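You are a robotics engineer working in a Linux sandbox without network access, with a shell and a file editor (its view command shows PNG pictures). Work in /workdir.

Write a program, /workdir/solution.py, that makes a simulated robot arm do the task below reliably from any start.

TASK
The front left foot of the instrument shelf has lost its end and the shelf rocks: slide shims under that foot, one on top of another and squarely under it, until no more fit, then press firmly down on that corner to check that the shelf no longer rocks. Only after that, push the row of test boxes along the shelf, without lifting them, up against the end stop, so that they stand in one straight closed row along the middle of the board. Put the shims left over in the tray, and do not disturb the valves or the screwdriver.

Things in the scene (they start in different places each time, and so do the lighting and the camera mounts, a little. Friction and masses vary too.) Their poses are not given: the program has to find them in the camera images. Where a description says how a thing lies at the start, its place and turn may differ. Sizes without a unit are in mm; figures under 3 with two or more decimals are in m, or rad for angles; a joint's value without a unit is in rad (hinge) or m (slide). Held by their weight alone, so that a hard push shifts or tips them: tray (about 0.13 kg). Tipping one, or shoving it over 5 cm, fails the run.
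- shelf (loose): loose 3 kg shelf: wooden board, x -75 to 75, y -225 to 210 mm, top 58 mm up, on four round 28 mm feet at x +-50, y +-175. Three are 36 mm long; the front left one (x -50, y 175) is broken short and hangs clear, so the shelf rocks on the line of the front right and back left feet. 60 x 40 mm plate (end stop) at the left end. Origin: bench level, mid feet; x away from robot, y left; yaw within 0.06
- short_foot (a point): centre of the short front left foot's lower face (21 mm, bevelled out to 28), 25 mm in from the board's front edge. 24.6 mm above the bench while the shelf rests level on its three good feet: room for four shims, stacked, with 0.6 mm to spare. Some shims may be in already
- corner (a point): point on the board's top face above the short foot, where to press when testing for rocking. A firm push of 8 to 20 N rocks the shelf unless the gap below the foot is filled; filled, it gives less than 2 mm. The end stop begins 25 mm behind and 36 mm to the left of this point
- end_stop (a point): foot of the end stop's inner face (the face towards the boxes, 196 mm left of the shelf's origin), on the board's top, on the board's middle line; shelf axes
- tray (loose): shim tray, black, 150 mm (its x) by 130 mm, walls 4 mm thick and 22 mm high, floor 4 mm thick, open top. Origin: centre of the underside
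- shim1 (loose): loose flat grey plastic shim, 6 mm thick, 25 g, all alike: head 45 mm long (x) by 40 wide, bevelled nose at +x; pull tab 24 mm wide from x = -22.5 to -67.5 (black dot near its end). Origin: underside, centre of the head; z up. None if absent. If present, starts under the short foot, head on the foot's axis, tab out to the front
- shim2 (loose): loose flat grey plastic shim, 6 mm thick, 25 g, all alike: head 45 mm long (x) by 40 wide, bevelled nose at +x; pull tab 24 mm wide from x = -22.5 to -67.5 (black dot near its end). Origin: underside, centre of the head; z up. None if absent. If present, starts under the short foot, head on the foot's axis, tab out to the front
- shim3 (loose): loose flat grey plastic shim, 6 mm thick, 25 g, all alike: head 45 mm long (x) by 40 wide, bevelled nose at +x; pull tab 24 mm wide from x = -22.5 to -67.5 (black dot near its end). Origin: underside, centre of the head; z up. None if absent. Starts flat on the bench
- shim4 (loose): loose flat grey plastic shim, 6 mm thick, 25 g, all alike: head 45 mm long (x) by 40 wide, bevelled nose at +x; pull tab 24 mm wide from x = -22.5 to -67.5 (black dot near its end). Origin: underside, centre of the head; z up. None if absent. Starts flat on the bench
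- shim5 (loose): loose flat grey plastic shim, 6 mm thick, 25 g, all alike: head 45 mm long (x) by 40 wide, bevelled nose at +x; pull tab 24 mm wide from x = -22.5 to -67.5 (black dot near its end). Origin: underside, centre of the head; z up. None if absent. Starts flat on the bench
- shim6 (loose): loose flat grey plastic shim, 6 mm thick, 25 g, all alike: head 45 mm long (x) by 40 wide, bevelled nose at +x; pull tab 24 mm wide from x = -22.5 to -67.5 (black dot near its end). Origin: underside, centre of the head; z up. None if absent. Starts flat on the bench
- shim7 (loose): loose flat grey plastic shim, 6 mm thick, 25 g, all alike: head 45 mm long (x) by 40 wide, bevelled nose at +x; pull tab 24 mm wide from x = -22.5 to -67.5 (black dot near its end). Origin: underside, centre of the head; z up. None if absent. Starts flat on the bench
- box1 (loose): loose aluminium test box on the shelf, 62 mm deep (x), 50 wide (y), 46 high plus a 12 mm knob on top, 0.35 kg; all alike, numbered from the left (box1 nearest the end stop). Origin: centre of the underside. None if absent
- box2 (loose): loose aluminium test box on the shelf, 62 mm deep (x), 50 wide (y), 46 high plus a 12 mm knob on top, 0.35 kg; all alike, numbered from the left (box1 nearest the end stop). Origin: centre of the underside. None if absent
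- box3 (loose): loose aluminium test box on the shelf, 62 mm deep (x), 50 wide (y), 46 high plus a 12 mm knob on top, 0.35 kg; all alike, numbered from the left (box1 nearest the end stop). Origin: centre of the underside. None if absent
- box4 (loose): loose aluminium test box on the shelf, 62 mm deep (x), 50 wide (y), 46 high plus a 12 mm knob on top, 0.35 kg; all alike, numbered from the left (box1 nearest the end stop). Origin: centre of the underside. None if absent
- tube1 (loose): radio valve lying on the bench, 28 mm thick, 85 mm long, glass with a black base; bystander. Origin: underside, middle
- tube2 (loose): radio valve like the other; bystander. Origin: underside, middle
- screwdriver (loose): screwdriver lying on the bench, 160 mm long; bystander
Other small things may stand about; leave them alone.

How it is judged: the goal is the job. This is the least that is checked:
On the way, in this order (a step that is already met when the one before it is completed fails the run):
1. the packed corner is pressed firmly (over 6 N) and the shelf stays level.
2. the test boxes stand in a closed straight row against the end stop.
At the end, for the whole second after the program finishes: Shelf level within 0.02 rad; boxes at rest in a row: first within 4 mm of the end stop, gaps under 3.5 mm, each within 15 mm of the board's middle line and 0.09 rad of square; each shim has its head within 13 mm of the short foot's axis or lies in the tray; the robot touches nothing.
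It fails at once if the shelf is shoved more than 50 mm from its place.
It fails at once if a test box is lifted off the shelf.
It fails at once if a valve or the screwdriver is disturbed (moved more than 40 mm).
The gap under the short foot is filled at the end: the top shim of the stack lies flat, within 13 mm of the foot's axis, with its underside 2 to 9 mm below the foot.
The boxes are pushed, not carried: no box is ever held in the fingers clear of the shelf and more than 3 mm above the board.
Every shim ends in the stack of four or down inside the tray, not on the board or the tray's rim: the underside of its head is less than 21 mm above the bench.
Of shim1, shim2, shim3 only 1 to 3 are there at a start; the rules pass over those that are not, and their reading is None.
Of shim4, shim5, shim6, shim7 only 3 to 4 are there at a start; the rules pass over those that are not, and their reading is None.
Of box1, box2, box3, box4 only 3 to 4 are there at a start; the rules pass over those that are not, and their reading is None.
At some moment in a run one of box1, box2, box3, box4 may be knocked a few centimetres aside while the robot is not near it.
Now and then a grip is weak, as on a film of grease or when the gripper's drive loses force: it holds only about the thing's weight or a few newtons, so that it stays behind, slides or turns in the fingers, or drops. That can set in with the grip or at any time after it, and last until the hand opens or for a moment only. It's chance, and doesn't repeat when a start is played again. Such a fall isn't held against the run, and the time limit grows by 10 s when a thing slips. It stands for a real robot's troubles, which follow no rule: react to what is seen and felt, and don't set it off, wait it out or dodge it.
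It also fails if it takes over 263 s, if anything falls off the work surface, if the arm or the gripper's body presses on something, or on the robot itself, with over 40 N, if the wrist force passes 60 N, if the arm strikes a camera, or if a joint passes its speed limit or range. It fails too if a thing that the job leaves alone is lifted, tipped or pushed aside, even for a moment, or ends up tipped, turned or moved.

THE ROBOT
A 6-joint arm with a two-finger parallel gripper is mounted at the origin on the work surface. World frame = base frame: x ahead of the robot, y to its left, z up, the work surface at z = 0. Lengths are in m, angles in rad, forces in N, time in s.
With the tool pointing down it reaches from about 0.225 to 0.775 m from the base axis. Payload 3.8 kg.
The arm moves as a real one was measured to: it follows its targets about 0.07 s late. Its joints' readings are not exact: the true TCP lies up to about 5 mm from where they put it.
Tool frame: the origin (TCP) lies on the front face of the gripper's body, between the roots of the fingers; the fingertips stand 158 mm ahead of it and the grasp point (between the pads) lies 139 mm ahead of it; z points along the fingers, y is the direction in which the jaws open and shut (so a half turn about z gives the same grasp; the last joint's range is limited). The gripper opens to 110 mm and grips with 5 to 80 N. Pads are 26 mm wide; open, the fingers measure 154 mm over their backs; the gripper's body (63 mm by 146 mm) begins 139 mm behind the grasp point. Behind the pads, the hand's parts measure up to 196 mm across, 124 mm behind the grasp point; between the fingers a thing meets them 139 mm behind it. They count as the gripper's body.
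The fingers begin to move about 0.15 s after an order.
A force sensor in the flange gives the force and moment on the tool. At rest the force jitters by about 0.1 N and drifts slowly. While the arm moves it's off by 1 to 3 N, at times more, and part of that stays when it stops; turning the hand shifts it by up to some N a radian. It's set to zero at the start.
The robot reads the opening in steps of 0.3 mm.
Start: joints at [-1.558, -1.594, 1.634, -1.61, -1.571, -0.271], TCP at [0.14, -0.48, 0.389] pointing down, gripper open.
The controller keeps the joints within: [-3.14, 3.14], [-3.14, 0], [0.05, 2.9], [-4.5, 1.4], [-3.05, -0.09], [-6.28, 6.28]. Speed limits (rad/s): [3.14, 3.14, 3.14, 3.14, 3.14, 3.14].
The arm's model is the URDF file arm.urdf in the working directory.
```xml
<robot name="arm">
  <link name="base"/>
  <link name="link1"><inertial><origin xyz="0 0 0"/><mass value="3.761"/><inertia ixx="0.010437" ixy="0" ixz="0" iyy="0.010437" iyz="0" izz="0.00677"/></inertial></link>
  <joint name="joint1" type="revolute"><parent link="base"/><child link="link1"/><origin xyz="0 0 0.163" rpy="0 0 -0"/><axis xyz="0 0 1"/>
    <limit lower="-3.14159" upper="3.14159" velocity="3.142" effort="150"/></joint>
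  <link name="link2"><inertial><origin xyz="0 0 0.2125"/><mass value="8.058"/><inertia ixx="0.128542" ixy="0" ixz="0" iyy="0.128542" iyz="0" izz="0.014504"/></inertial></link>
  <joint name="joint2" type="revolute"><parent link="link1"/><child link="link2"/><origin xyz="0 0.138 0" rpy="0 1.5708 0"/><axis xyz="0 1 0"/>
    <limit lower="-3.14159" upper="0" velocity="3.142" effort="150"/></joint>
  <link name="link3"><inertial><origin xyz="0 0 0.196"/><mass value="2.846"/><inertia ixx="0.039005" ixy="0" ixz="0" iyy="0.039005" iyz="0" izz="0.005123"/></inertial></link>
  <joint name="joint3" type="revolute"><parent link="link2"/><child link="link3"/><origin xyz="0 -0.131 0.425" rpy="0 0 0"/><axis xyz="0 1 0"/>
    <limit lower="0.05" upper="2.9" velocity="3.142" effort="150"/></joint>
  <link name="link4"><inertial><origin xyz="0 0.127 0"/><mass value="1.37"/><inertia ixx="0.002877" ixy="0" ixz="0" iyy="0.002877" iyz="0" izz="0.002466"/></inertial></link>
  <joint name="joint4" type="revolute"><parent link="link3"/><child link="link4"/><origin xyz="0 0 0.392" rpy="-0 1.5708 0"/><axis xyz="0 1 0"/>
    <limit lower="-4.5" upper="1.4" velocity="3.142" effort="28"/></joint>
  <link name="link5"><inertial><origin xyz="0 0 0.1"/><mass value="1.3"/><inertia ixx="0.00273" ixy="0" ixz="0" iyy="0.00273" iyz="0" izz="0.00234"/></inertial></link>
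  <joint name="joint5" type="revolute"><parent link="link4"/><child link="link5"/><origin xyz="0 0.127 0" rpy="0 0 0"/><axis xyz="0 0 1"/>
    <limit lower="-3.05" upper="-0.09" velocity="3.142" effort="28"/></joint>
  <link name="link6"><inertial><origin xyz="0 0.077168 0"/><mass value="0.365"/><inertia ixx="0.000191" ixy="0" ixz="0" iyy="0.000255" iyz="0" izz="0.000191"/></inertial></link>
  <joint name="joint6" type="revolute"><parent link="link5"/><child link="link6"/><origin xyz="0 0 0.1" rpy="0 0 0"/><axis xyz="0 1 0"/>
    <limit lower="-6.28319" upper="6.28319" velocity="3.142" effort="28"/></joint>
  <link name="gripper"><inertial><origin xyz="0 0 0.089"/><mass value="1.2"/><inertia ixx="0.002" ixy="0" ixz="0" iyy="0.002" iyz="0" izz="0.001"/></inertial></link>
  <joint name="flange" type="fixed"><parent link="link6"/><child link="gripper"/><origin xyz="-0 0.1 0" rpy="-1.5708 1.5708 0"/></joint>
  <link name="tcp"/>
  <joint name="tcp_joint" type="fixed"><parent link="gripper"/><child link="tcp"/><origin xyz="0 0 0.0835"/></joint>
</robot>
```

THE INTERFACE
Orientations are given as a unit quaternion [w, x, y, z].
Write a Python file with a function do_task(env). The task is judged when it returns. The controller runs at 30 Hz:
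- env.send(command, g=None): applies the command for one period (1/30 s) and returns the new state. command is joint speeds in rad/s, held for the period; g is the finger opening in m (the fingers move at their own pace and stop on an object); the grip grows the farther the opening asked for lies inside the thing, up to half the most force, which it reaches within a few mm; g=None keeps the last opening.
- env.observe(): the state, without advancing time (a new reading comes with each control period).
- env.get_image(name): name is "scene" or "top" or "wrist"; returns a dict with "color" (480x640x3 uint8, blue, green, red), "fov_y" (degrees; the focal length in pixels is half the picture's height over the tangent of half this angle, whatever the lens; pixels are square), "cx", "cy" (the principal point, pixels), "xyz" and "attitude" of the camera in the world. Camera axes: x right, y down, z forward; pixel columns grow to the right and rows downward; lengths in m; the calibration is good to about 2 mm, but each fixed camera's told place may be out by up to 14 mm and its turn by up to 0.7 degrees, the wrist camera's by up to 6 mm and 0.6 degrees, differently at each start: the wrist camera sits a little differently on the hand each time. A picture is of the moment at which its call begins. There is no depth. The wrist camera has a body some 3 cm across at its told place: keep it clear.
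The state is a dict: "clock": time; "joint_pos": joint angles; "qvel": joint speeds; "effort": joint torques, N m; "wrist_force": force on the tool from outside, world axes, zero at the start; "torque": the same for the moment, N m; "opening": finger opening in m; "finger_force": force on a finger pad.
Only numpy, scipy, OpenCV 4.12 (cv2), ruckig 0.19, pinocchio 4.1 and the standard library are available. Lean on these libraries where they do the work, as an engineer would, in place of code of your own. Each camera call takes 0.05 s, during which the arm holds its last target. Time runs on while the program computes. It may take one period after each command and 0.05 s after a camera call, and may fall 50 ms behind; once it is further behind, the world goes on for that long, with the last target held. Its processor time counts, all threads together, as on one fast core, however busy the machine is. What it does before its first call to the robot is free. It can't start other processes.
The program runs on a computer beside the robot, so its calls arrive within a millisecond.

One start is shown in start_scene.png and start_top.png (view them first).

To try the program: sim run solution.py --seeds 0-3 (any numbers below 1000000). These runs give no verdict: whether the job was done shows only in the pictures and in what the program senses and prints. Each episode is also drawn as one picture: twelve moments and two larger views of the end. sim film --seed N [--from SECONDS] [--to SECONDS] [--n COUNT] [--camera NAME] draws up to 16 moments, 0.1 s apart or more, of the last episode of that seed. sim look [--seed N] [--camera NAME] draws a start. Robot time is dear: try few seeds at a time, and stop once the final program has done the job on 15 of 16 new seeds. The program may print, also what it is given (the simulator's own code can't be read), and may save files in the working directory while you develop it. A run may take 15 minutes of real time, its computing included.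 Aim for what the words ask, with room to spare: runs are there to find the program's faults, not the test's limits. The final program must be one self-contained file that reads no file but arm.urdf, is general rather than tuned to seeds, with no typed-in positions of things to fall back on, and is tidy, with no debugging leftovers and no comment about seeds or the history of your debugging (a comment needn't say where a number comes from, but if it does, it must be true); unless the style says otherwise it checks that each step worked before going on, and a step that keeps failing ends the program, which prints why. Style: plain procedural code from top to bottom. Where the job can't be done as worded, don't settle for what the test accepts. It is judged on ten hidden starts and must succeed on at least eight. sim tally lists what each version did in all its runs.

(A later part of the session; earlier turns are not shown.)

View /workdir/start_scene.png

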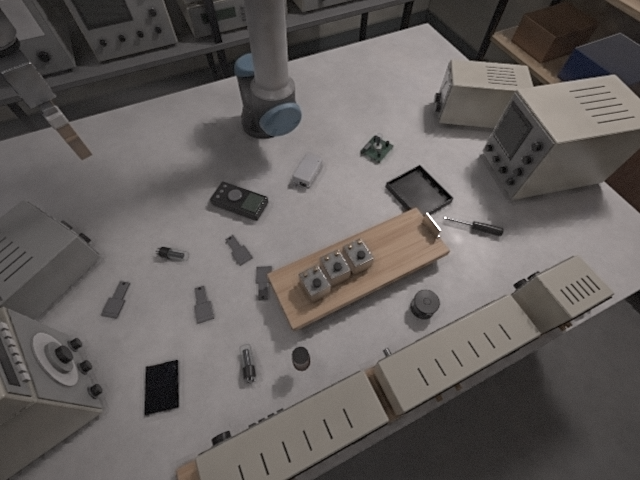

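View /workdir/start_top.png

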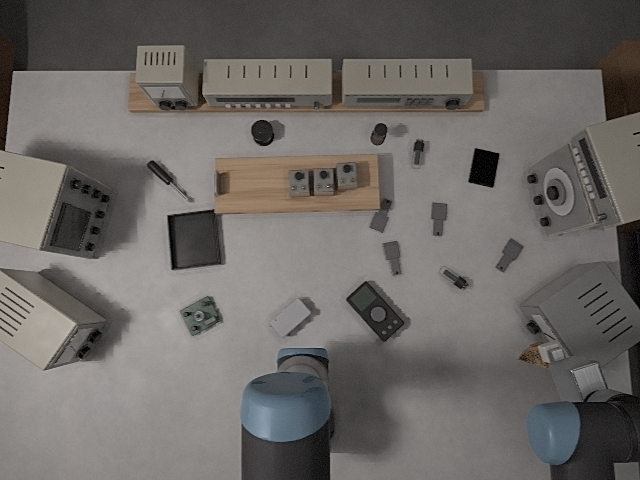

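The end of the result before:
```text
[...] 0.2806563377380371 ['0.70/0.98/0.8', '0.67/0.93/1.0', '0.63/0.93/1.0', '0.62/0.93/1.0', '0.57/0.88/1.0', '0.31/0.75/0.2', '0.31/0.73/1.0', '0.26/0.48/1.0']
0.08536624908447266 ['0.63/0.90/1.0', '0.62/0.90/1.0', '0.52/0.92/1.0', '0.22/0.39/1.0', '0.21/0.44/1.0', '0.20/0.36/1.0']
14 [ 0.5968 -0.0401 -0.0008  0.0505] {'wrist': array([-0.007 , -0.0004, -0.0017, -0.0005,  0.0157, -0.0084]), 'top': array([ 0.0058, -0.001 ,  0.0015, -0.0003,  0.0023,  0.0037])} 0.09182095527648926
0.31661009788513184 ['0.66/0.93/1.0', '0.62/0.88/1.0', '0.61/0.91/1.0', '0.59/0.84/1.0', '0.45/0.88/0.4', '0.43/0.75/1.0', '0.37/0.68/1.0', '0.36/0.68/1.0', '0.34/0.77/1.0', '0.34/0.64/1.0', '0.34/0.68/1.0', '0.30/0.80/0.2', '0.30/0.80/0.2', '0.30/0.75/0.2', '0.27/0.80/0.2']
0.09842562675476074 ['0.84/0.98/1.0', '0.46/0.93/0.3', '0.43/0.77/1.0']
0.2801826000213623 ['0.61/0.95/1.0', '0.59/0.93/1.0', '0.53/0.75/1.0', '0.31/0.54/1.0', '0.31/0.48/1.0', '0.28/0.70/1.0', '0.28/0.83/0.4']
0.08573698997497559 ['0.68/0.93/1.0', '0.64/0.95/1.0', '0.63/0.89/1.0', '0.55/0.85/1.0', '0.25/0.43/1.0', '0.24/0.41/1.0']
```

```bash
cd /workdir; cat > c_motion.py <<'EOF'
# ---------------------------------------------------------------- motion

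def hand_pose(q):
    pin.framesForwardKinematics(MODEL, DATA, q)
    tool = DATA.oMf[TCP]
    axes = tool.rotation
    return np.r_[tool.translation + FINGER_LENGTH * axes[:, 2], np.arctan2(-axes[1, 0], -axes[0, 0])]


def joints_for(pose, q):
    """Inverse kinematics by Newton's method, starting from q."""
    goal = pin.SE3(turn(pose[3]) * [-1, 1, -1], pose[:3] + [0, 0, FINGER_LENGTH])
    for _ in range(20):
        pin.framesForwardKinematics(MODEL, DATA, q)
        error = pin.log(DATA.oMf[TCP].actInv(goal)).vector
        if abs(error).max() < 1e-6:
            return q
        q = q + np.linalg.solve(pin.computeFrameJacobian(MODEL, DATA, q, TCP), error)
    raise Failed(f"the hand cannot reach {np.round(pose, 3)}")


def tick(pose):
    """One control period, with the arm's target set to a pose close to the last one."""
    q = joints_for(pose, arm.q)
    arm.state = arm.env.send((q - arm.q) / DT, arm.grip)
    arm.q, arm.pose = q, np.array(pose, float)


def hand_now():
    """Where the hand is, as opposed to where it has been sent."""
    return np.r_[hand_pose(arm.state["joint_pos"])[:3], arm.pose[3]]


def rest(seconds):
    """Hold still, and return the wrist force at the end."""
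    forces = []
    for _ in range(round(seconds / DT)):
        tick(arm.pose)
        forces.append(arm.state["wrist_force"])
    return np.mean(forces[-3:], axis=0)


def move(goal, speed=0.6, acceleration=1.8, limit=None):
    """Move in a straight line. Stops, and returns False, if resisted by more than `limit` newtons."""
    start, way = arm.pose, goal - arm.pose
    length = max(np.linalg.norm(way[:3]), 0.22 * abs(way[3]), 1e-5)
    path = [arm.q]
    for k in range(1, 13):
        path.append(joints_for(start + way * k / 12, path[-1]))
    steepest = abs(np.diff(path, axis=0)).max() * 12 / length + 1e-6
    plan, profile = InputParameter(1), Trajectory(1)
    plan.current_position, plan.target_position = [0.0], [length]
    plan.max_velocity = [min(speed, JOINT_SPEED / steepest)]
    plan.max_acceleration, plan.max_jerk = [acceleration], [10 * acceleration]
    Ruckig(1).calculate(plan, profile)
    zero = arm.state["wrist_force"]
    for k in range(1, int(profile.duration / DT) + 2):
        tick(start + way * profile.at_time(min(k * DT, profile.duration))[0][0] / length)
        if limit and (zero - arm.state["wrist_force"]) @ way[:3] / length > limit:
            back_off()
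            return False
    return True


def back_off():
    """Take the arm's target back to where the hand is, which relieves whatever it presses on."""
    start, way = arm.pose, hand_now() - arm.pose
    periods = 1 + int(np.linalg.norm(way) / 0.004)
    for k in range(1, periods + 1):
        tick(start + way * k / periods)


def at_height(pose, z):
    return np.r_[pose[:2], z, pose[3]]


def set_jaws(opening, timeout=1.5):
    """Open or close the jaws and wait until they have stopped."""
    arm.grip = opening
    rest(0.2)
    for _ in range(round(timeout / 0.1)):
        before = arm.state["opening"]
        rest(0.1)
        if abs(arm.state["opening"] - before) < 0.0005:
            break
    return arm.state["opening"]


def look(name="wrist"):
    if name == "wrist":
        rest(0.2)
    return make_view(name, arm.env.get_image(name), hand_now(), arm.state["opening"])


EOF
cat > dbg.py <<'EOF'

import pickle
REC=SimpleNamespace(log=[],pics=[],says=[])
_tick=tick
def tick(pose):
    _tick(pose); s=arm.state
    REC.log.append(np.r_[s['clock'],pose,hand_pose(s['joint_pos'])[:3],s['wrist_force'],s['opening'],s['finger_force'],arm.grip,s['torque']])
_mk=make_view
def make_view(name,picture,hand,opening):
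    REC.pics.append(dict(name=name,picture=dict(picture),hand=hand,opening=opening,t=arm.state['clock'],shelf=None if cell.shelf is None else cell.shelf.copy(),mounts=dict(cell.mounts)))
    return _mk(name,picture,hand,opening)
_do=do_task
def do_task(env):
    try: _do(env)
    finally:
        key='%d_%d'%tuple(REC.pics[0]['picture']['xyz'][:2]*1e4)
        print('rec',key); pickle.dump(vars(REC),open(f'data/rec_{key}.pkl','wb'))
EOF
cat > x3.py <<'EOF'
ALL=np.arange(60)*np.pi/30
def feel(travel,speed,force):
    zero=rest(0.3); start=arm.pose
    for k in range(int(travel/speed/DT)):
        tick(start-[0,0,speed*k*DT,0])
        if arm.state['wrist_force'][2]-zero[2]>force:
            z=hand_now()[2]; rest(0.4); say(f'touch {z*1000:.2f} F {arm.state["wrist_force"]-zero}'); return z
def do_task(env):
    arm.env=env; arm.state=env.observe(); arm.q=np.array(arm.state['joint_pos']); arm.pose=hand_pose(arm.q)
    top=look('top'); cell.shelf=rough_shelf(top); vs=[]
    for x,y,z,h in((-.16,-.3,.22,0),(-.06,0,.22,-1.57),(-.06,0,.22,0),(-.06,0,.22,1.57),(-.17,.15,.13,0)):
        move(offset(cell.shelf,x,y,z,h)); vs.append(look())
    fit_board(vs,[.1,.1,.003,.1],[.004]*3+[.01]*3,(30,10,4)); fit_board([top],[1e-6]*4,[.01]*3+[.008]*3,(14,6,3))
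    say(f'{cell.shelf} {cell.mounts}')
    f=find(top,SHIM,np.r_[.48,-.05,cell.shelf[2],0],(.24,.6),ALL,.0025,.5,.8)
    foot=offset(cell.shelf,*FOOT); arm.grip=0
    move(offset(foot,-.1,0,.008),.3); z0=feel(.02,.01,3)
    move(offset(foot,-.1,0,.03)); move(offset(foot,-.054,0,.03)); z1=feel(.04,.02,3); n=round((z1-z0)/.006)
    move(offset(foot,-.054,0,.13))
    f=sorted([x for x in f if distance(x.pose,foot)>.05],key=lambda x:distance(x.pose,foot))
    for s in f[:4-n]:
        arm.grip=.04; s.pose[3]=wrap(s.pose[3])
        move(offset(s.pose,-.1,0,.13)); g=find(look(),SHIM,s.pose,(.02,.02),np.arange(-3,4)*.1,.001,.4,.7)[0]; say(f'{g}')
        move(offset(g.pose,-.054,0,.1)); move(offset(g.pose,-.054,0,.006),.3); z=feel(.02,.01,2)
        move(at_height(arm.pose,z+.0008)); say(f'open {set_jaws(.014)} {arm.state["finger_force"]}')
        move(at_height(arm.pose,.05),.2); v=look(); h=refine(v,SHIM,offset(arm.pose,.054,0,-.0008),True,np.zeros_like(v.hand)); say(f'held {relative(arm.pose,h.pose)} {h.score} {h.support}')
        move(offset(cell.shelf,-.16,relative(cell.shelf,arm.pose)[1],.05),.3); move(offset(foot,-.108,0,.05),.3)
        v=look(); h=refine(v,SHIM,offset(arm.pose,.054,0,-.0008),True,np.zeros_like(v.hand)); say(f'held {relative(arm.pose,h.pose)} {h.score} {h.support}')
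        move(at_height(arm.pose,z0+n*.006+.005),.2); z=feel(.01,.005,1.5); say(f'rel {z-z0-n*.006}')
        move(at_height(arm.pose,z+.0003)); rest(.3); say('slide')
        say(move(at_height(offset(foot,-.054),arm.pose[2]),.03,limit=12)); rest(.3)
        set_jaws(.036); move(offset(foot,-.06,0,.08)); move(offset(foot,-.14,0,.08)); v=look(); n+=1
        h=refine(v,SHIM,at_height(foot,z0+(n-1)*.006)); say(f'placed {relative(foot,h.pose)} {h.score} {h.support}')
        move(offset(foot,-.14,0,.13))
    arm.grip=0; move(offset(cell.shelf,-.055,.16,.13)); rest(.5); move(offset(cell.shelf,-.055,.16,.064)); z=feel(.02,.004,12); say(z-z0)
    move(offset(cell.shelf,-.055,.16,.13))
EOF
cat a_head.py b_vision.py c_motion.py x3.py dbg.py > ex3.py; sim run ex3.py --seeds 2
```

```text
seed 2: ran (83.65 s, 0.28 s of it while the program computed)
  peaks (forces smoothed over 0.04 s; joint_speed as a share of its limit): {'wrist_N': 19.19, 'joint_speed': 0.76}
  printed:
    [  6.8 s] [ 0.55883207  0.03245485 -0.00123744 -0.04249918] {'wrist': array([-0.00199487, -0.00249348, -0.00477232, -0.00186122, -0.00071774,
           -0.01629339]), 'top': array([-0.00285118,  0.00631516,  0.01252587, -0.00668011, -0.00097419,
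           -0.00917645])}
    [  9.6 s] touch -2.54 F [-3.74771969 -1.15785303 10.0302065 ]
    [ 12.8 s] touch -2.60 F [-6.22773102 -1.76654839 18.19849296]
    [ 14.4 s] namespace(pose=array([ 0.42289113,  0.09463908, -0.00123744, -0.09921496]), score=np.float64(0.6990494540881783), seen=np.float64(1.0), support=np.float64(0.9464285714285714), middle=array([0.39715468, 0.09720094, 0.00476256]))
    [ 17.1 s] touch -2.58 F [-3.08214458 -0.37443503  9.37814207]
    [ 17.6 s] open 0.02086 39.994191974401474
    [ 18.3 s] held [0.05449869 0.00045652 0.0024986  0.01781835] 0.47156513202232214 0.7321428571428571
    [ 19.6 s] held [0.05443385 0.00030665 0.00267369 0.00521447] 0.4895063777478644 0.6964285714285714
    [ 21.8 s] touch -1.70 F [-1.32756971 -0.06710465  6.84500585]
    [ 21.8 s] rel 0.0008398621209518009
    [ 22.2 s] slide
    [ 24.1 s] True
    [ 26.3 s] placed [-0.00030971  0.00077769 -0.00129856  0.00503867] 0.6244188034664552 0.9655172413793104
    [ 28.6 s] namespace(pose=array([ 3.81232272e-01, -2.22725450e-01, -1.23744295e-03, -3.08004311e+00]), score=np.float64(0.6422385906261975), seen=np.float64(1.0), support=np.float64(0.9464285714285714), middle=array([ 0.40704693, -0.22113456,  0.00476256]))
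    [ 31.2 s] touch -2.26 F [-1.29608306  1.47989906  6.91927988]
    [ 31.8 s] open 0.02086 39.9999663233757
    [ 32.5 s] held [0.05470857 0.00064661 0.00343123 0.0167548 ] 0.5327887258544188 0.6964285714285714
    [ 37.0 s] held [0.05400749 0.00048116 0.00163964 0.01246181] 0.49494476222958006 0.6964285714285714
    [ 39.2 s] touch 3.66 F [-0.69633785  0.51118993  2.48558646]
    [ 39.2 s] rel 0.00019895541480702793
    [ 39.6 s] slide
    [ 41.5 s] True
    [ 43.6 s] placed [-0.00074949  0.00044626  0.00470144  0.00327982] 0.6174640081434861 0.9642857142857143
    [ 45.8 s] namespace(pose=array([ 0.5613549 , -0.33735599, -0.00123744,  0.46490871]), score=np.float64(0.5999752433765639), seen=np.float64(1.0), support=np.float64(0.9107142857142857), middle=array([ 0.53823636, -0.34895172,  0.00476256]))
    [ 48.4 s] touch -2.19 F [-1.08274878  2.50118061  7.36544636]
    [ 49.0 s] open 0.02086 39.98070180416107
    [ 49.7 s] held [ 0.05371523 -0.00053767  0.00280587 -0.00248472] 0.5529674486187636 0.7321428571428571
    [ 52.9 s] held [ 0.05334824  0.00068244 -0.00088616  0.00955438] 0.37308884274882165 0.6071428571428571
    [ 54.7 s] touch 11.51 F [ 0.10464401 -0.5867899   1.61321147]
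    [ 54.7 s] rel 0.0020479453410805863
    [ 55.2 s] slide
    [ 57.1 s] True
    [ 59.1 s] placed [-0.00095442  0.00063833  0.01070144  0.00242965] 0.6183323169049953 0.9629629629629629
    [ 61.5 s] namespace(pose=array([ 0.45090729, -0.51470719, -0.00123744, -0.03374323]), score=np.float64(0.6495659988206374), seen=np.float64(1.0), support=np.float64(0.9642857142857143), middle=array([ 0.42505838, -0.51383464,  0.00476256]))
    [ 64.1 s] touch -2.23 F [0.13452107 0.96706197 4.29138746]
    [ 64.7 s] open 0.016687999999999998 39.98851105570793
    [ 65.4 s] held [ 0.05360512 -0.00049041  0.00275923  0.00023632] 0.5148690191251651 0.6785714285714286
    [ 68.7 s] held [ 5.30690784e-02 -1.47215504e-05 -8.40176332e-04 -4.99064799e-03] 0.25794108081338 0.4107142857142857
    [ 71.0 s] touch 15.62 F [ 0.10153837 -0.33335762  1.85520209]
    [ 71.0 s] rel 0.00015753176842285554
    [ 71.4 s] slide
    [ 73.3 s] True
    [ 75.4 s] placed [ 0.00018367 -0.0015099   0.01670144 -0.01689751] 0.10761761429839714 0.2222222222222222
    [ 81.8 s] touch 49.36 F [-9.89919439  1.71273875 12.33551636]
    [ 81.8 s] 0.05189472580478344
    rec 3054_-211
seed 2 drawn, picture: /workdir/pics/film_7_2.png
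1 run
```

```bash
cd /workdir; python3 -c "import matplotlib" ; cat > pl.py <<'EOF'
import pickle,sys,numpy as np,cv2
def load(k): return pickle.load(open(f'data/rec_{k}.pkl','rb'))
if __name__=='__main__':
    R=load(sys.argv[1]); L=np.array(R['log']); np.set_printoptions(precision=2,suppress=True,linewidth=200)
    if sys.argv[2]=='log':
        st=int(sys.argv[3])
        for a,b in zip(sys.argv[4::2],sys.argv[5::2]):
            print('t  cmd xyz  meas xyz  F  open ff')
            for r in L[(L[:,0]>=float(a))&(L[:,0]<=float(b))][::st]: print('%.2f'%r[0],r[1:4]*1000,(r[5:8]-r[1:4])*1000,r[8:11],'%.1f %.1f'%(r[11]*1000,r[12]))
    else:
        ims=[]
        for p in R['pics']:
            if float(sys.argv[3])<=p['t']<=float(sys.argv[4]):
                i=p['picture']['color'][:380].copy(); cv2.putText(i,'%.1f'%p['t'],(5,25),0,.8,(0,255,255),2); ims.append(i)
        ims=ims[:12]
        while len(ims)%3: ims.append(0*ims[0])
        cv2.imwrite('m.png',np.vstack([np.hstack(ims[i:i+3]) for i in range(0,len(ims),3)]))
EOF
python3 pl.py 3054_-211 log 2 7.8 9.7 16.3 18.3 20.3 24.3 63.3 65.5 69.5 73.6; python3 pl.py 3054_-211 pics 45 80
```

View /workdir/m.png

```text
t  cmd xyz  meas xyz  F  open ff
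7.82 [416.4  213.66   6.79] [-0.83 -0.63  1.89] [-0.92  2.91 -1.93] 0.6 0.0
7.88 [416.4  213.67   6.76] [-0.49 -0.13 -0.16] [-0.63  1.95 -0.52] 0.6 0.0
7.95 [416.4  213.67   6.76] [-0.19 -0.02 -0.23] [-0.55  1.99  0.35] 0.6 0.0
8.02 [416.4  213.67   6.76] [-0.05 -0.01 -0.1 ] [-0.31  1.8   0.44] 0.6 0.0
8.08 [416.4  213.67   6.76] [ 0.    0.   -0.02] [-0.38  2.28  0.58] 0.6 0.0
8.15 [416.4  213.67   6.76] [ 0.01 -0.   -0.  ] [-0.03  2.17  0.46] 0.6 0.0
8.22 [416.4  213.67   6.43] [ 0.01 -0.    0.32] [-0.39  2.06  0.64] 0.6 0.0
8.28 [416.4  213.67   5.76] [0.06 0.01 0.63] [-0.43  2.1   0.57] 0.6 0.0
8.35 [416.4  213.67   5.1 ] [0.03 0.01 0.65] [-0.31  2.3   0.5 ] 0.6 0.0
8.42 [416.4  213.67   4.43] [0.01 0.   0.63] [0.08 2.1  0.19] 0.6 0.0
8.48 [416.4  213.67   3.76] [0.01 0.   0.62] [0.46 2.   0.35] 0.6 0.0
8.55 [416.4  213.67   3.1 ] [ 0.01 -0.    0.63] [-0.1   2.05 -0.11] 0.6 0.0
8.62 [416.4  213.67   2.43] [0.01 0.   0.62] [-0.47  1.67 -0.1 ] 0.6 0.0
8.68 [416.4  213.67   1.76] [ 0.01 -0.    0.62] [-0.08  2.09  0.22] 0.6 0.0
8.75 [416.4  213.67   1.1 ] [0.   0.   0.62] [-0.14  1.92 -0.35] 0.6 0.0
8.82 [416.4  213.67   0.43] [0.02 0.   0.63] [ 0.25  1.54 -0.02] 0.6 0.0
8.88 [416.4  213.67  -0.24] [ 0.02 -0.    0.63] [0.11 2.14 0.14] 0.6 0.0
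8.95 [416.4  213.67  -0.9 ] [0.01 0.   0.62] [ 0.19  2.34 -0.34] 0.6 0.0
9.02 [416.4  213.67  -1.57] [0.01 0.   0.63] [-0.16  2.14  0.27] 0.6 0.0
9.08 [416.4  213.67  -2.24] [ 0.01 -0.01  0.62] [-0.03  2.67  0.02] 0.6 0.0
9.15 [416.4  213.67  -2.9 ] [ 0.01 -0.    0.63] [-0.36  1.79  1.79] 0.6 1.0
9.22 [416.4  213.67  -3.24] [0.16 0.03 0.5 ] [-3.05  1.43  8.84] 0.6 4.6
9.28 [416.4  213.67  -3.24] [0.24 0.05 0.4 ] [-4.03  0.93 10.94] 0.6 5.6
9.35 [416.4  213.67  -3.24] [0.24 0.05 0.42] [-4.06  1.17 10.65] 0.6 5.4
9.42 [416.4  213.67  -3.24] [0.23 0.06 0.42] [-4.36  0.96 10.45] 0.6 5.3
9.48 [416.4  213.67  -3.24] [0.24 0.05 0.43] [-4.33  1.2  10.55] 0.6 5.3
9.55 [416.4  213.67  -3.24] [0.24 0.04 0.43] [-4.28  1.22 10.56] 0.6 5.3
9.62 [416.4  213.67  -3.13] [0.24 0.04 0.33] [-4.12  1.1  10.35] 0.6 5.2
9.68 [416.4  213.67  -0.24] [ 0.12  0.02 -2.17] [-1.49  1.74  3.44] 0.6 2.2
t  cmd xyz  meas xyz  F  open ff
16.30 [369.16  99.99   0.43] [0.   0.   0.62] [0.21 2.32 0.48] 39.9 0.0
16.37 [369.16  99.99  -0.24] [ 0.   -0.    0.62] [-0.02  2.29  0.34] 39.9 0.0
16.43 [369.16  99.99  -0.9 ] [ 0.02 -0.01  0.63] [ 0.05  2.6  -0.04] 39.9 0.0
16.50 [369.16  99.99  -1.57] [ 0.   -0.    0.62] [0.6  2.36 0.17] 39.9 0.0
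16.57 [369.16  99.99  -2.24] [0.01 0.   0.62] [0.12 2.46 0.5 ] 39.9 0.0
16.63 [369.16  99.99  -2.9 ] [ 0.02 -0.01  0.63] [-0.67  2.81  1.03] 39.9 0.4
16.70 [369.16  99.99  -3.24] [ 0.13 -0.01  0.42] [-2.3   2.59  7.94] 39.9 3.9
16.77 [369.16  99.99  -3.24] [ 0.22 -0.02  0.28] [-3.52  2.31 10.43] 39.9 5.2
16.83 [369.16  99.99  -3.24] [ 0.23 -0.02  0.3 ] [-3.64  2.27 10.3 ] 39.9 5.1
16.90 [369.16  99.99  -3.24] [ 0.23 -0.02  0.31] [-3.8   2.16 10.16] 39.9 5.0
16.97 [369.16  99.99  -3.24] [ 0.23 -0.02  0.31] [-3.75  2.06 10.02] 39.9 5.0
17.03 [369.16  99.99  -3.24] [ 0.24 -0.02  0.32] [-3.73  2.04  9.68] 39.9 5.0
17.10 [369.16  99.99  -3.13] [ 0.24 -0.02  0.21] [-3.73  2.28  9.84] 39.9 5.0
17.17 [369.16  99.99  -1.93] [ 0.13 -0.01 -0.71] [-2.81  2.11  4.87] 39.9 2.6
17.23 [369.16  99.99  -1.78] [ 0.07 -0.   -0.19] [-0.35  2.43 -0.2 ] 39.9 0.0
17.30 [369.16  99.99  -1.78] [ 0.08 -0.    0.03] [-0.41  2.23 -0.32] 39.9 0.0
17.37 [369.16  99.99  -1.78] [ 0.03 -0.    0.03] [-0.43  2.39 -0.21] 39.9 0.0
17.43 [369.16  99.99  -1.78] [ 0.03 -0.    0.02] [-0.48  2.07 -0.3 ] 31.0 0.0
17.50 [369.16  99.99  -1.78] [ 0.01 -0.    0.01] [-0.16  2.17 -0.5 ] 20.9 40.0
17.57 [369.16  99.99  -1.78] [0.02 0.01 0.01] [-0.35  2.19 -0.43] 20.9 40.0
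17.63 [369.16  99.99  -1.78] [ 0.01 -0.    0.01] [-0.42  2.1  -0.53] 20.9 40.0
17.70 [369.16  99.99  -0.89] [-0.08  0.01 -0.83] [-0.23  2.03 -1.41] 20.9 40.0
17.77 [369.16  99.99   5.19] [-0.3   0.02 -5.35] [-0.79  2.31 -3.2 ] 20.9 40.0
17.83 [369.16  99.99  17.12] [ -0.61   0.03 -10.81] [-0.02  2.47 -2.62] 20.9 40.0
17.90 [369.16  99.99  30.45] [ -0.39   0.02 -12.55] [-0.76  2.06 -1.09] 20.9 40.0
17.97 [369.16  99.99  42.54] [ -0.03  -0.   -11.43] [-0.1   2.6   0.35] 20.9 40.0
18.03 [369.16  99.99  48.97] [ 0.35 -0.02 -6.33] [-0.46  1.31  2.47] 20.9 40.0
18.10 [369.16  99.99  50.  ] [ 0.6  -0.03 -1.19] [-0.4   2.96  1.11] 20.9 40.0
18.17 [369.16  99.99  50.  ] [ 0.37 -0.03  0.18] [0.1  2.7  0.06] 20.9 40.0
18.23 [369.16  99.99  50.  ] [ 0.11 -0.    0.13] [0.09 2.91 0.04] 20.9 40.0
18.30 [369.16  99.99  50.  ] [0.02 0.   0.04] [-0.07  3.15  0.1 ] 20.9 40.0
t  cmd xyz  meas xyz  F  open ff
20.30 [408.41 214.01   2.46] [-0.09 -0.03 -0.13] [-0.86  2.47 -0.35] 20.9 40.0
20.37 [408.41 214.01   2.46] [-0.04 -0.01 -0.07] [-0.98  2.51 -0.49] 20.9 40.0
20.43 [408.41 214.01   2.46] [-0.01 -0.02 -0.02] [-0.74  2.46 -0.36] 20.9 40.0
20.50 [408.41 214.01   2.46] [-0.02 -0.01 -0.02] [-0.68  2.5  -0.52] 20.9 40.0
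20.57 [408.41 214.01   2.13] [ 0.01 -0.    0.25] [-0.7   2.43 -0.76] 20.9 40.0
20.63 [408.41 214.01   1.8 ] [-0.   -0.01  0.3 ] [-0.82  2.79 -0.22] 20.9 40.0
20.70 [408.41 214.01   1.46] [-0.   -0.    0.31] [-0.45  2.71 -0.49] 20.9 40.0
20.77 [408.41 214.01   1.13] [-0.01  0.    0.3 ] [-0.42  2.58 -0.35] 20.9 40.0
20.83 [408.41 214.01   0.8 ] [-0.02 -0.01  0.3 ] [-0.76  2.36 -0.48] 20.9 40.0
20.90 [408.41 214.01   0.46] [-0.02 -0.01  0.3 ] [-0.87  2.05 -0.14] 20.9 40.0
20.97 [408.41 214.01   0.13] [-0.01 -0.    0.3 ] [-0.43  2.35 -0.2 ] 20.9 40.0
21.03 [408.41 214.01  -0.2 ] [-0.01 -0.01  0.29] [-0.34  3.15 -0.46] 20.9 40.0
21.10 [408.41 214.01  -0.54] [-0.02 -0.    0.29] [-0.17  3.39 -0.47] 20.9 40.0
21.17 [408.41 214.01  -0.87] [-0.02 -0.    0.29] [-0.67  2.84 -0.04] 20.9 40.0
21.23 [408.41 214.01  -1.2 ] [-0.01 -0.01  0.29] [-0.89  3.18 -0.28] 20.9 40.0
21.30 [408.41 214.01  -1.54] [-0.01 -0.    0.3 ] [-0.75  3.19 -0.46] 20.9 40.0
21.37 [408.41 214.01  -1.87] [-0.02 -0.    0.3 ] [-0.61  2.89 -0.5 ] 20.9 40.0
21.43 [408.41 214.01  -2.04] [0.12 0.03 0.3 ] [-2.01  2.69  6.74] 20.9 40.0
21.50 [408.41 214.01  -2.04] [0.26 0.06 0.31] [-2.    2.66  6.83] 20.9 40.0
21.57 [408.41 214.01  -2.04] [0.26 0.06 0.32] [-1.99  2.58  6.48] 20.9 40.0
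21.63 [408.41 214.01  -2.04] [0.25 0.06 0.31] [-1.98  2.53  6.37] 20.9 40.0
21.70 [408.41 214.01  -2.04] [0.27 0.06 0.33] [-1.96  2.51  6.55] 20.9 40.0
21.77 [408.41 214.01  -2.04] [0.25 0.06 0.31] [-1.92  2.5   6.33] 20.9 40.0
21.83 [408.41 214.01  -1.93] [0.26 0.06 0.21] [-1.71  2.51  5.93] 20.9 40.0
21.90 [408.41 214.01  -1.4 ] [ 0.15  0.03 -0.2 ] [-0.35  2.43 -0.27] 20.9 40.0
21.97 [408.41 214.01  -1.4 ] [ 0.03  0.01 -0.02] [-0.44  2.3   0.01] 20.9 40.0
22.03 [408.41 214.01  -1.4 ] [ 0.01 -0.    0.01] [-0.14  2.31 -0.26] 20.9 40.0
22.10 [408.41 214.01  -1.4 ] [-0.02 -0.   -0.01] [-0.15  2.26 -0.36] 20.9 40.0
22.17 [408.41 214.01  -1.4 ] [-0.01 -0.01 -0.01] [-0.16  2.18 -0.38] 20.9 40.0
22.23 [408.41 214.01  -1.4 ] [-0.01 -0.01 -0.01] [-0.09  2.27 -0.29] 20.9 40.0
22.30 [409.19 213.98  -1.4 ] [-0.74  0.   -0.02] [-0.41  2.39 -0.26] 20.9 40.0
22.37 [411.18 213.89  -1.4 ] [-1.74  0.06 -0.02] [-0.3   2.05 -0.24] 20.9 40.0
22.43 [413.18 213.81  -1.4 ] [-1.88  0.09  0.01] [-0.94  1.47 -0.48] 20.9 40.0
22.50 [415.18 213.72  -1.4 ] [-1.87  0.08 -0.  ] [-1.21  1.72 -0.86] 20.9 40.0
22.57 [417.18 213.64  -1.4 ] [-1.86  0.08  0.  ] [-0.75  1.55 -0.84] 20.9 40.0
22.63 [419.18 213.55  -1.4 ] [-1.88  0.08 -0.02] [-1.    2.13 -0.33] 20.9 40.0
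22.70 [421.17 213.47  -1.4 ] [-1.87  0.08 -0.02] [-0.6  2.5  0.4] 20.9 40.0
22.77 [423.17 213.38  -1.4 ] [-1.88  0.07 -0.03] [-1.35  1.91  0.11] 20.9 40.0
22.83 [425.17 213.3   -1.4 ] [-1.87  0.07 -0.01] [-1.55  2.8  -0.43] 20.9 40.0
22.90 [427.17 213.21  -1.4 ] [-1.87  0.08 -0.02] [-0.79  2.56  0.1 ] 20.9 40.0
22.97 [429.17 213.13  -1.4 ] [-1.86  0.07 -0.01] [-1.17  2.64 -0.3 ] 20.9 40.0
23.03 [431.16 213.04  -1.4 ] [-1.86  0.08 -0.01] [-0.85  2.5   0.15] 20.9 40.0
23.10 [433.16 212.96  -1.4 ] [-1.87  0.08 -0.01] [-1.25  2.48  0.05] 20.9 40.0
23.17 [435.16 212.87  -1.4 ] [-1.88  0.07 -0.03] [-1.05  2.17 -0.03] 20.9 40.0
23.23 [437.16 212.79  -1.4 ] [-1.87  0.07 -0.01] [-0.59  2.78  0.06] 20.9 40.0
23.30 [439.16 212.7   -1.4 ] [-1.87  0.06 -0.01] [-1.16  2.93  0.01] 20.9 40.0
23.37 [441.16 212.62  -1.4 ] [-1.87  0.07 -0.02] [-1.07  3.32  0.39] 20.9 40.0
23.43 [443.15 212.53  -1.4 ] [-1.88  0.08 -0.02] [-0.87  2.16 -0.2 ] 20.9 40.0
23.50 [445.15 212.45  -1.4 ] [-1.87  0.07 -0.02] [-1.43  1.86  0.55] 20.9 40.0
23.57 [447.15 212.36  -1.4 ] [-1.86  0.07 -0.01] [-0.63  2.37  0.16] 20.9 40.0
23.63 [449.15 212.28  -1.4 ] [-1.86  0.07 -0.01] [-0.94  2.75 -0.31] 20.9 40.0
23.70 [451.15 212.19  -1.4 ] [-1.86  0.07 -0.02] [-0.85  2.52  0.21] 20.9 40.0
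23.77 [453.14 212.11  -1.4 ] [-1.86  0.07 -0.01] [-1.36  2.39  0.4 ] 20.9 40.0
23.83 [455.14 212.02  -1.4 ] [-1.86  0.07 -0.01] [-0.64  2.14  0.61] 20.9 40.0
23.90 [457.14 211.94  -1.4 ] [-1.87  0.07 -0.02] [-0.97  2.7   0.78] 20.9 40.0
23.97 [459.14 211.85  -1.4 ] [-1.86  0.07 -0.01] [-0.87  2.58 -0.6 ] 20.9 40.0
24.03 [461.14 211.77  -1.4 ] [-1.87  0.07 -0.01] [-0.85  2.78 -0.5 ] 20.9 40.0
24.10 [462.35 211.72  -1.4 ] [-1.15  0.04 -0.01] [-0.14  2.44  0.03] 20.9 40.0
24.17 [462.36 211.72  -1.4 ] [-0.09 -0.   -0.  ] [ 0.17  2.69 -0.02] 20.9 40.0
24.23 [462.36 211.72  -1.4 ] [ 0.01 -0.03 -0.04] [0.04 2.61 0.07] 20.9 40.0
24.30 [462.36 211.72  -1.4 ] [-0.01 -0.01 -0.03] [-0.23  2.74  0.07] 20.9 40.0
t  cmd xyz  meas xyz  F  open ff
63.30 [ 396.94 -512.89    1.43] [ 0.01 -0.01  0.63] [-0.56  2.95 -0.22] 39.9 0.0
63.37 [ 396.94 -512.89    0.76] [-0.01 -0.    0.62] [ 0.21  2.45 -0.19] 39.9 0.0
63.43 [ 396.94 -512.89    0.1 ] [ 0.   -0.01  0.63] [0.2  1.76 0.1 ] 39.9 0.0
63.50 [ 396.94 -512.89   -0.57] [ 0.   -0.01  0.63] [0.03 1.61 0.7 ] 39.9 0.0
63.57 [ 396.94 -512.89   -1.24] [ 0.   -0.    0.62] [0.48 1.94 0.59] 39.9 0.0
63.63 [ 396.94 -512.89   -1.9 ] [-0.01 -0.02  0.63] [0.03 1.95 0.52] 39.9 0.0
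63.70 [ 396.94 -512.89   -2.57] [-0.   -0.02  0.64] [0.23 1.85 1.25] 39.9 0.4
63.77 [ 396.94 -512.89   -2.9 ] [ 0.05 -0.1   0.44] [-0.17  2.43  3.34] 39.9 1.7
63.83 [ 396.94 -512.89   -2.9 ] [ 0.06 -0.15  0.28] [-0.11  2.67  4.42] 39.9 2.0
63.90 [ 396.94 -512.89   -2.9 ] [ 0.09 -0.17  0.31] [-0.4   2.99  4.16] 39.9 1.9
63.97 [ 396.94 -512.89   -2.9 ] [ 0.08 -0.17  0.33] [-0.48  2.95  4.26] 39.9 1.9
64.03 [ 396.94 -512.89   -2.9 ] [ 0.08 -0.18  0.34] [-0.4   2.96  4.12] 39.9 1.9
64.10 [ 396.94 -512.89   -2.9 ] [ 0.08 -0.17  0.34] [-0.54  2.84  4.29] 39.9 1.9
64.17 [ 396.94 -512.89   -2.79] [ 0.09 -0.17  0.23] [-0.55  2.85  4.12] 39.9 1.9
64.23 [ 396.94 -512.89   -1.59] [ 0.03 -0.08 -0.72] [-0.32  2.4   2.54] 39.9 1.2
64.30 [ 396.94 -512.89   -1.43] [ 0.02 -0.05 -0.17] [0.37 2.29 0.37] 39.9 0.0
64.37 [ 396.94 -512.89   -1.43] [ 0.05 -0.09  0.08] [0.06 2.25 0.17] 39.9 0.0
64.43 [ 396.94 -512.89   -1.43] [ 0.   -0.03  0.05] [0.17 2.13 0.03] 39.9 0.0
64.50 [ 396.94 -512.89   -1.43] [-0.   -0.01  0.01] [0.27 2.28 0.  ] 31.0 0.0
64.57 [ 396.94 -512.89   -1.43] [ 0.   -0.02  0.02] [-0.03  2.38  0.12] 18.5 35.1
64.63 [ 396.94 -512.89   -1.43] [-0.   -0.01  0.01] [-0.01  2.39  0.11] 17.0 40.0
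64.70 [ 396.94 -512.89   -1.43] [-0.01 -0.01  0.01] [0.2  2.09 0.1 ] 16.7 40.0
64.77 [ 396.94 -512.89   -0.54] [-0.    0.02 -0.8 ] [-0.09  2.24 -0.27] 16.7 40.0
64.83 [ 396.94 -512.89    5.54] [-0.14  0.25 -5.47] [ 0.19  2.36 -2.27] 16.7 40.0
64.90 [ 396.94 -512.89   17.47] [ -0.3    0.52 -11.09] [-0.45  2.69 -2.67] 16.7 40.0
64.97 [ 396.94 -512.89   30.79] [ -0.2    0.36 -12.8 ] [ 0.25  2.67 -1.36] 16.7 40.0
65.03 [ 396.94 -512.89   42.8 ] [ -0.05   0.05 -11.45] [-0.99  2.73  0.03] 16.7 40.0
65.10 [ 396.94 -512.89   49.05] [ 0.13 -0.28 -6.08] [-0.5   2.96  1.22] 16.7 40.0
65.17 [ 396.94 -512.89   50.  ] [ 0.26 -0.51 -0.82] [-0.59  2.5   1.52] 16.7 40.0
65.23 [ 396.94 -512.89   50.  ] [ 0.17 -0.32  0.4 ] [-0.38  3.37 -0.67] 16.7 40.0
65.30 [ 396.94 -512.89   50.  ] [ 0.04 -0.1   0.21] [-0.6  3.3 -1.3] 16.7 40.0
65.37 [ 396.94 -512.89   50.  ] [ 0.   -0.01  0.06] [-0.82  3.25 -0.92] 16.7 40.0
65.48 [ 396.83 -512.88   49.99] [0.1 0.  0. ] [-1.02  3.31 -0.94] 16.7 40.0
t  cmd xyz  meas xyz  F  open ff
69.50 [408.41 214.01  20.46] [0.11 0.03 0.14] [-1.58  2.66  2.75] 15.2 40.0
69.57 [408.41 214.01  20.13] [0.1  0.04 0.4 ] [-1.93  2.59  2.45] 15.2 40.0
69.63 [408.41 214.01  19.8 ] [0.13 0.03 0.46] [-2.12  2.47  2.91] 15.2 40.0
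69.70 [408.41 214.01  19.46] [0.11 0.04 0.46] [-2.18  2.83  2.7 ] 15.2 40.0
69.77 [408.41 214.01  19.13] [0.11 0.04 0.45] [-2.14  2.49  3.42] 15.2 40.0
69.83 [408.41 214.01  18.8 ] [0.13 0.05 0.47] [-2.01  2.29  3.09] 15.2 40.0
69.90 [408.41 214.01  18.46] [0.12 0.05 0.48] [-2.39  2.56  3.22] 14.9 40.0
69.97 [408.41 214.01  18.13] [0.12 0.04 0.47] [-2.39  2.41  3.41] 14.9 40.0
70.03 [408.41 214.01  17.8 ] [0.13 0.05 0.47] [-2.08  2.17  3.47] 14.9 40.0
70.10 [408.41 214.01  17.46] [0.14 0.04 0.48] [-2.4   2.2   2.98] 14.9 40.0
70.17 [408.41 214.01  17.13] [0.14 0.06 0.48] [-2.4   2.52  3.43] 14.9 40.0
70.23 [408.41 214.01  16.8 ] [0.12 0.06 0.47] [-2.28  2.51  3.52] 14.9 40.0
70.30 [408.41 214.01  16.46] [0.15 0.05 0.49] [-2.06  2.47  3.48] 14.9 40.0
70.37 [408.41 214.01  16.13] [0.14 0.05 0.49] [-1.93  3.    3.95] 14.9 40.0
70.43 [408.41 214.01  15.8 ] [0.13 0.05 0.48] [-1.97  2.73  3.87] 14.9 40.0
70.50 [408.41 214.01  15.46] [0.14 0.06 0.49] [-2.09  2.99  3.79] 14.9 40.0
70.57 [408.41 214.01  15.13] [0.14 0.06 0.49] [-1.9   2.81  4.21] 14.9 40.0
70.63 [408.41 214.01  15.13] [0.12 0.05 0.23] [-1.61  2.36  4.07] 14.9 40.0
70.70 [408.41 214.01  15.13] [0.13 0.05 0.18] [-1.63  2.19  4.19] 14.9 40.0
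70.77 [408.41 214.01  15.13] [0.13 0.05 0.18] [-1.49  2.4   4.11] 14.9 40.0
70.83 [408.41 214.01  15.13] [0.13 0.05 0.17] [-1.54  2.03  4.22] 14.9 40.0
70.90 [408.41 214.01  15.13] [0.14 0.06 0.19] [-1.64  2.43  4.35] 14.9 40.0
70.97 [408.41 214.01  15.13] [0.14 0.06 0.19] [-1.64  2.32  4.51] 14.9 40.0
71.03 [408.41 214.01  15.67] [ 0.12  0.05 -0.3 ] [-1.55  1.96  3.94] 14.9 40.0
71.10 [408.41 214.01  15.92] [ 0.13  0.05 -0.08] [-1.62  2.37  3.85] 14.9 40.0
71.17 [408.41 214.01  15.92] [0.19 0.06 0.18] [-1.69  2.55  3.65] 14.9 40.0
71.23 [408.41 214.01  15.92] [0.18 0.06 0.21] [-1.46  2.51  3.5 ] 14.9 40.0
71.30 [408.41 214.01  15.92] [0.19 0.06 0.21] [-1.25  2.69  3.41] 14.9 40.0
71.37 [408.41 214.01  15.92] [0.18 0.06 0.21] [-1.27  2.61  3.55] 14.9 40.0
71.43 [408.52 214.    15.92] [0.07 0.06 0.2 ] [-1.58  2.64  3.46] 14.9 40.0
71.50 [410.18 213.93  15.92] [-1.22  0.07  0.18] [-2.4   2.8   3.55] 14.9 40.0
71.57 [412.18 213.85  15.92] [-1.72  0.14  0.18] [-1.96  2.7   3.46] 14.9 40.0
71.63 [414.18 213.76  15.92] [-1.77  0.15  0.18] [-2.73  2.97  4.12] 14.9 40.0
71.70 [416.18 213.68  15.92] [-1.76  0.15  0.18] [-2.66  2.86  4.26] 14.9 40.0
71.77 [418.18 213.59  15.92] [-1.77  0.15  0.17] [-2.17  3.    3.68] 14.9 40.0
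71.83 [420.17 213.51  15.92] [-1.77  0.14  0.16] [-2.86  2.07  3.61] 14.9 40.0
71.90 [422.17 213.42  15.92] [-1.79  0.15  0.15] [-3.08  2.75  4.12] 14.9 39.9
71.97 [424.17 213.34  15.92] [-1.8   0.15  0.16] [-2.82  3.21  4.03] 14.9 39.8
72.03 [426.17 213.25  15.92] [-1.83  0.16  0.15] [-3.32  3.25  3.96] 14.9 39.7
72.10 [428.17 213.17  15.92] [-1.81  0.15  0.16] [-2.78  3.19  4.66] 14.9 39.6
72.17 [430.17 213.08  15.92] [-1.8   0.15  0.16] [-3.19  2.54  5.43] 14.9 39.4
72.23 [432.16 213.    15.92] [-1.8   0.11  0.11] [-0.42  2.62  1.47] 14.3 0.0
72.30 [434.16 212.91  15.92] [-1.84  0.08  0.03] [-0.52  2.88  1.4 ] 14.0 0.0
72.37 [436.16 212.83  15.92] [-1.84  0.08  0.02] [0.25 3.15 0.82] 14.0 0.0
72.43 [438.16 212.74  15.92] [-1.85  0.07  0.01] [-0.52  3.27  0.84] 14.0 0.0
72.50 [440.16 212.66  15.92] [-1.84  0.07  0.01] [-0.72  3.46 -0.29] 14.0 0.0
72.57 [442.15 212.57  15.92] [-1.85  0.07  0.  ] [-0.86  3.52 -0.99] 14.0 0.0
72.63 [444.15 212.49  15.92] [-1.84  0.08  0.  ] [-0.54  3.48 -0.48] 14.0 0.0
72.70 [446.15 212.4   15.92] [-1.84  0.07  0.  ] [-0.92  2.87  0.25] 14.0 0.0
72.77 [448.15 212.32  15.92] [-1.84  0.07  0.01] [-1.21  2.47  0.26] 14.0 0.0
72.83 [450.15 212.23  15.92] [-1.84  0.07  0.01] [-1.19  2.56 -0.  ] 14.0 0.0
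72.90 [452.15 212.15  15.92] [-1.84  0.07  0.01] [-1.2   2.45 -0.38] 14.0 0.0
72.97 [454.14 212.06  15.92] [-1.84  0.07  0.01] [-0.62  2.38  0.57] 14.0 0.0
73.03 [456.14 211.98  15.92] [-1.83  0.07  0.01] [-0.97  2.6   0.33] 14.0 0.0
73.10 [458.14 211.89  15.92] [-1.85  0.08  0.01] [-0.22  2.42 -0.21] 14.0 0.0
73.17 [460.14 211.81  15.92] [-1.84  0.08  0.01] [-0.81  2.79 -0.22] 14.0 0.0
73.23 [462.03 211.73  15.92] [-1.75  0.07  0.  ] [-1.09  2.72  0.28] 14.0 0.1
73.30 [462.36 211.72  15.92] [-0.45  0.01  0.01] [-0.63  2.75 -0.14] 14.0 0.2
73.37 [462.36 211.72  15.92] [-0.01 -0.   -0.01] [-1.08  2.78  0.13] 14.0 0.2
73.43 [462.36 211.72  15.92] [-0.   -0.   -0.01] [-1.41  2.59  0.02] 14.0 0.2
73.50 [462.36 211.72  15.92] [-0.01  0.   -0.01] [-1.39  2.47  0.16] 14.0 0.2
73.57 [462.36 211.72  15.92] [-0.02  0.01 -0.  ] [-1.46  2.67  0.14] 14.0 0.2
Traceback (most recent call last):
  File "<string>", line 1, in <module>
    import matplotlib
ModuleNotFoundError: No module named 'matplotlib'
```

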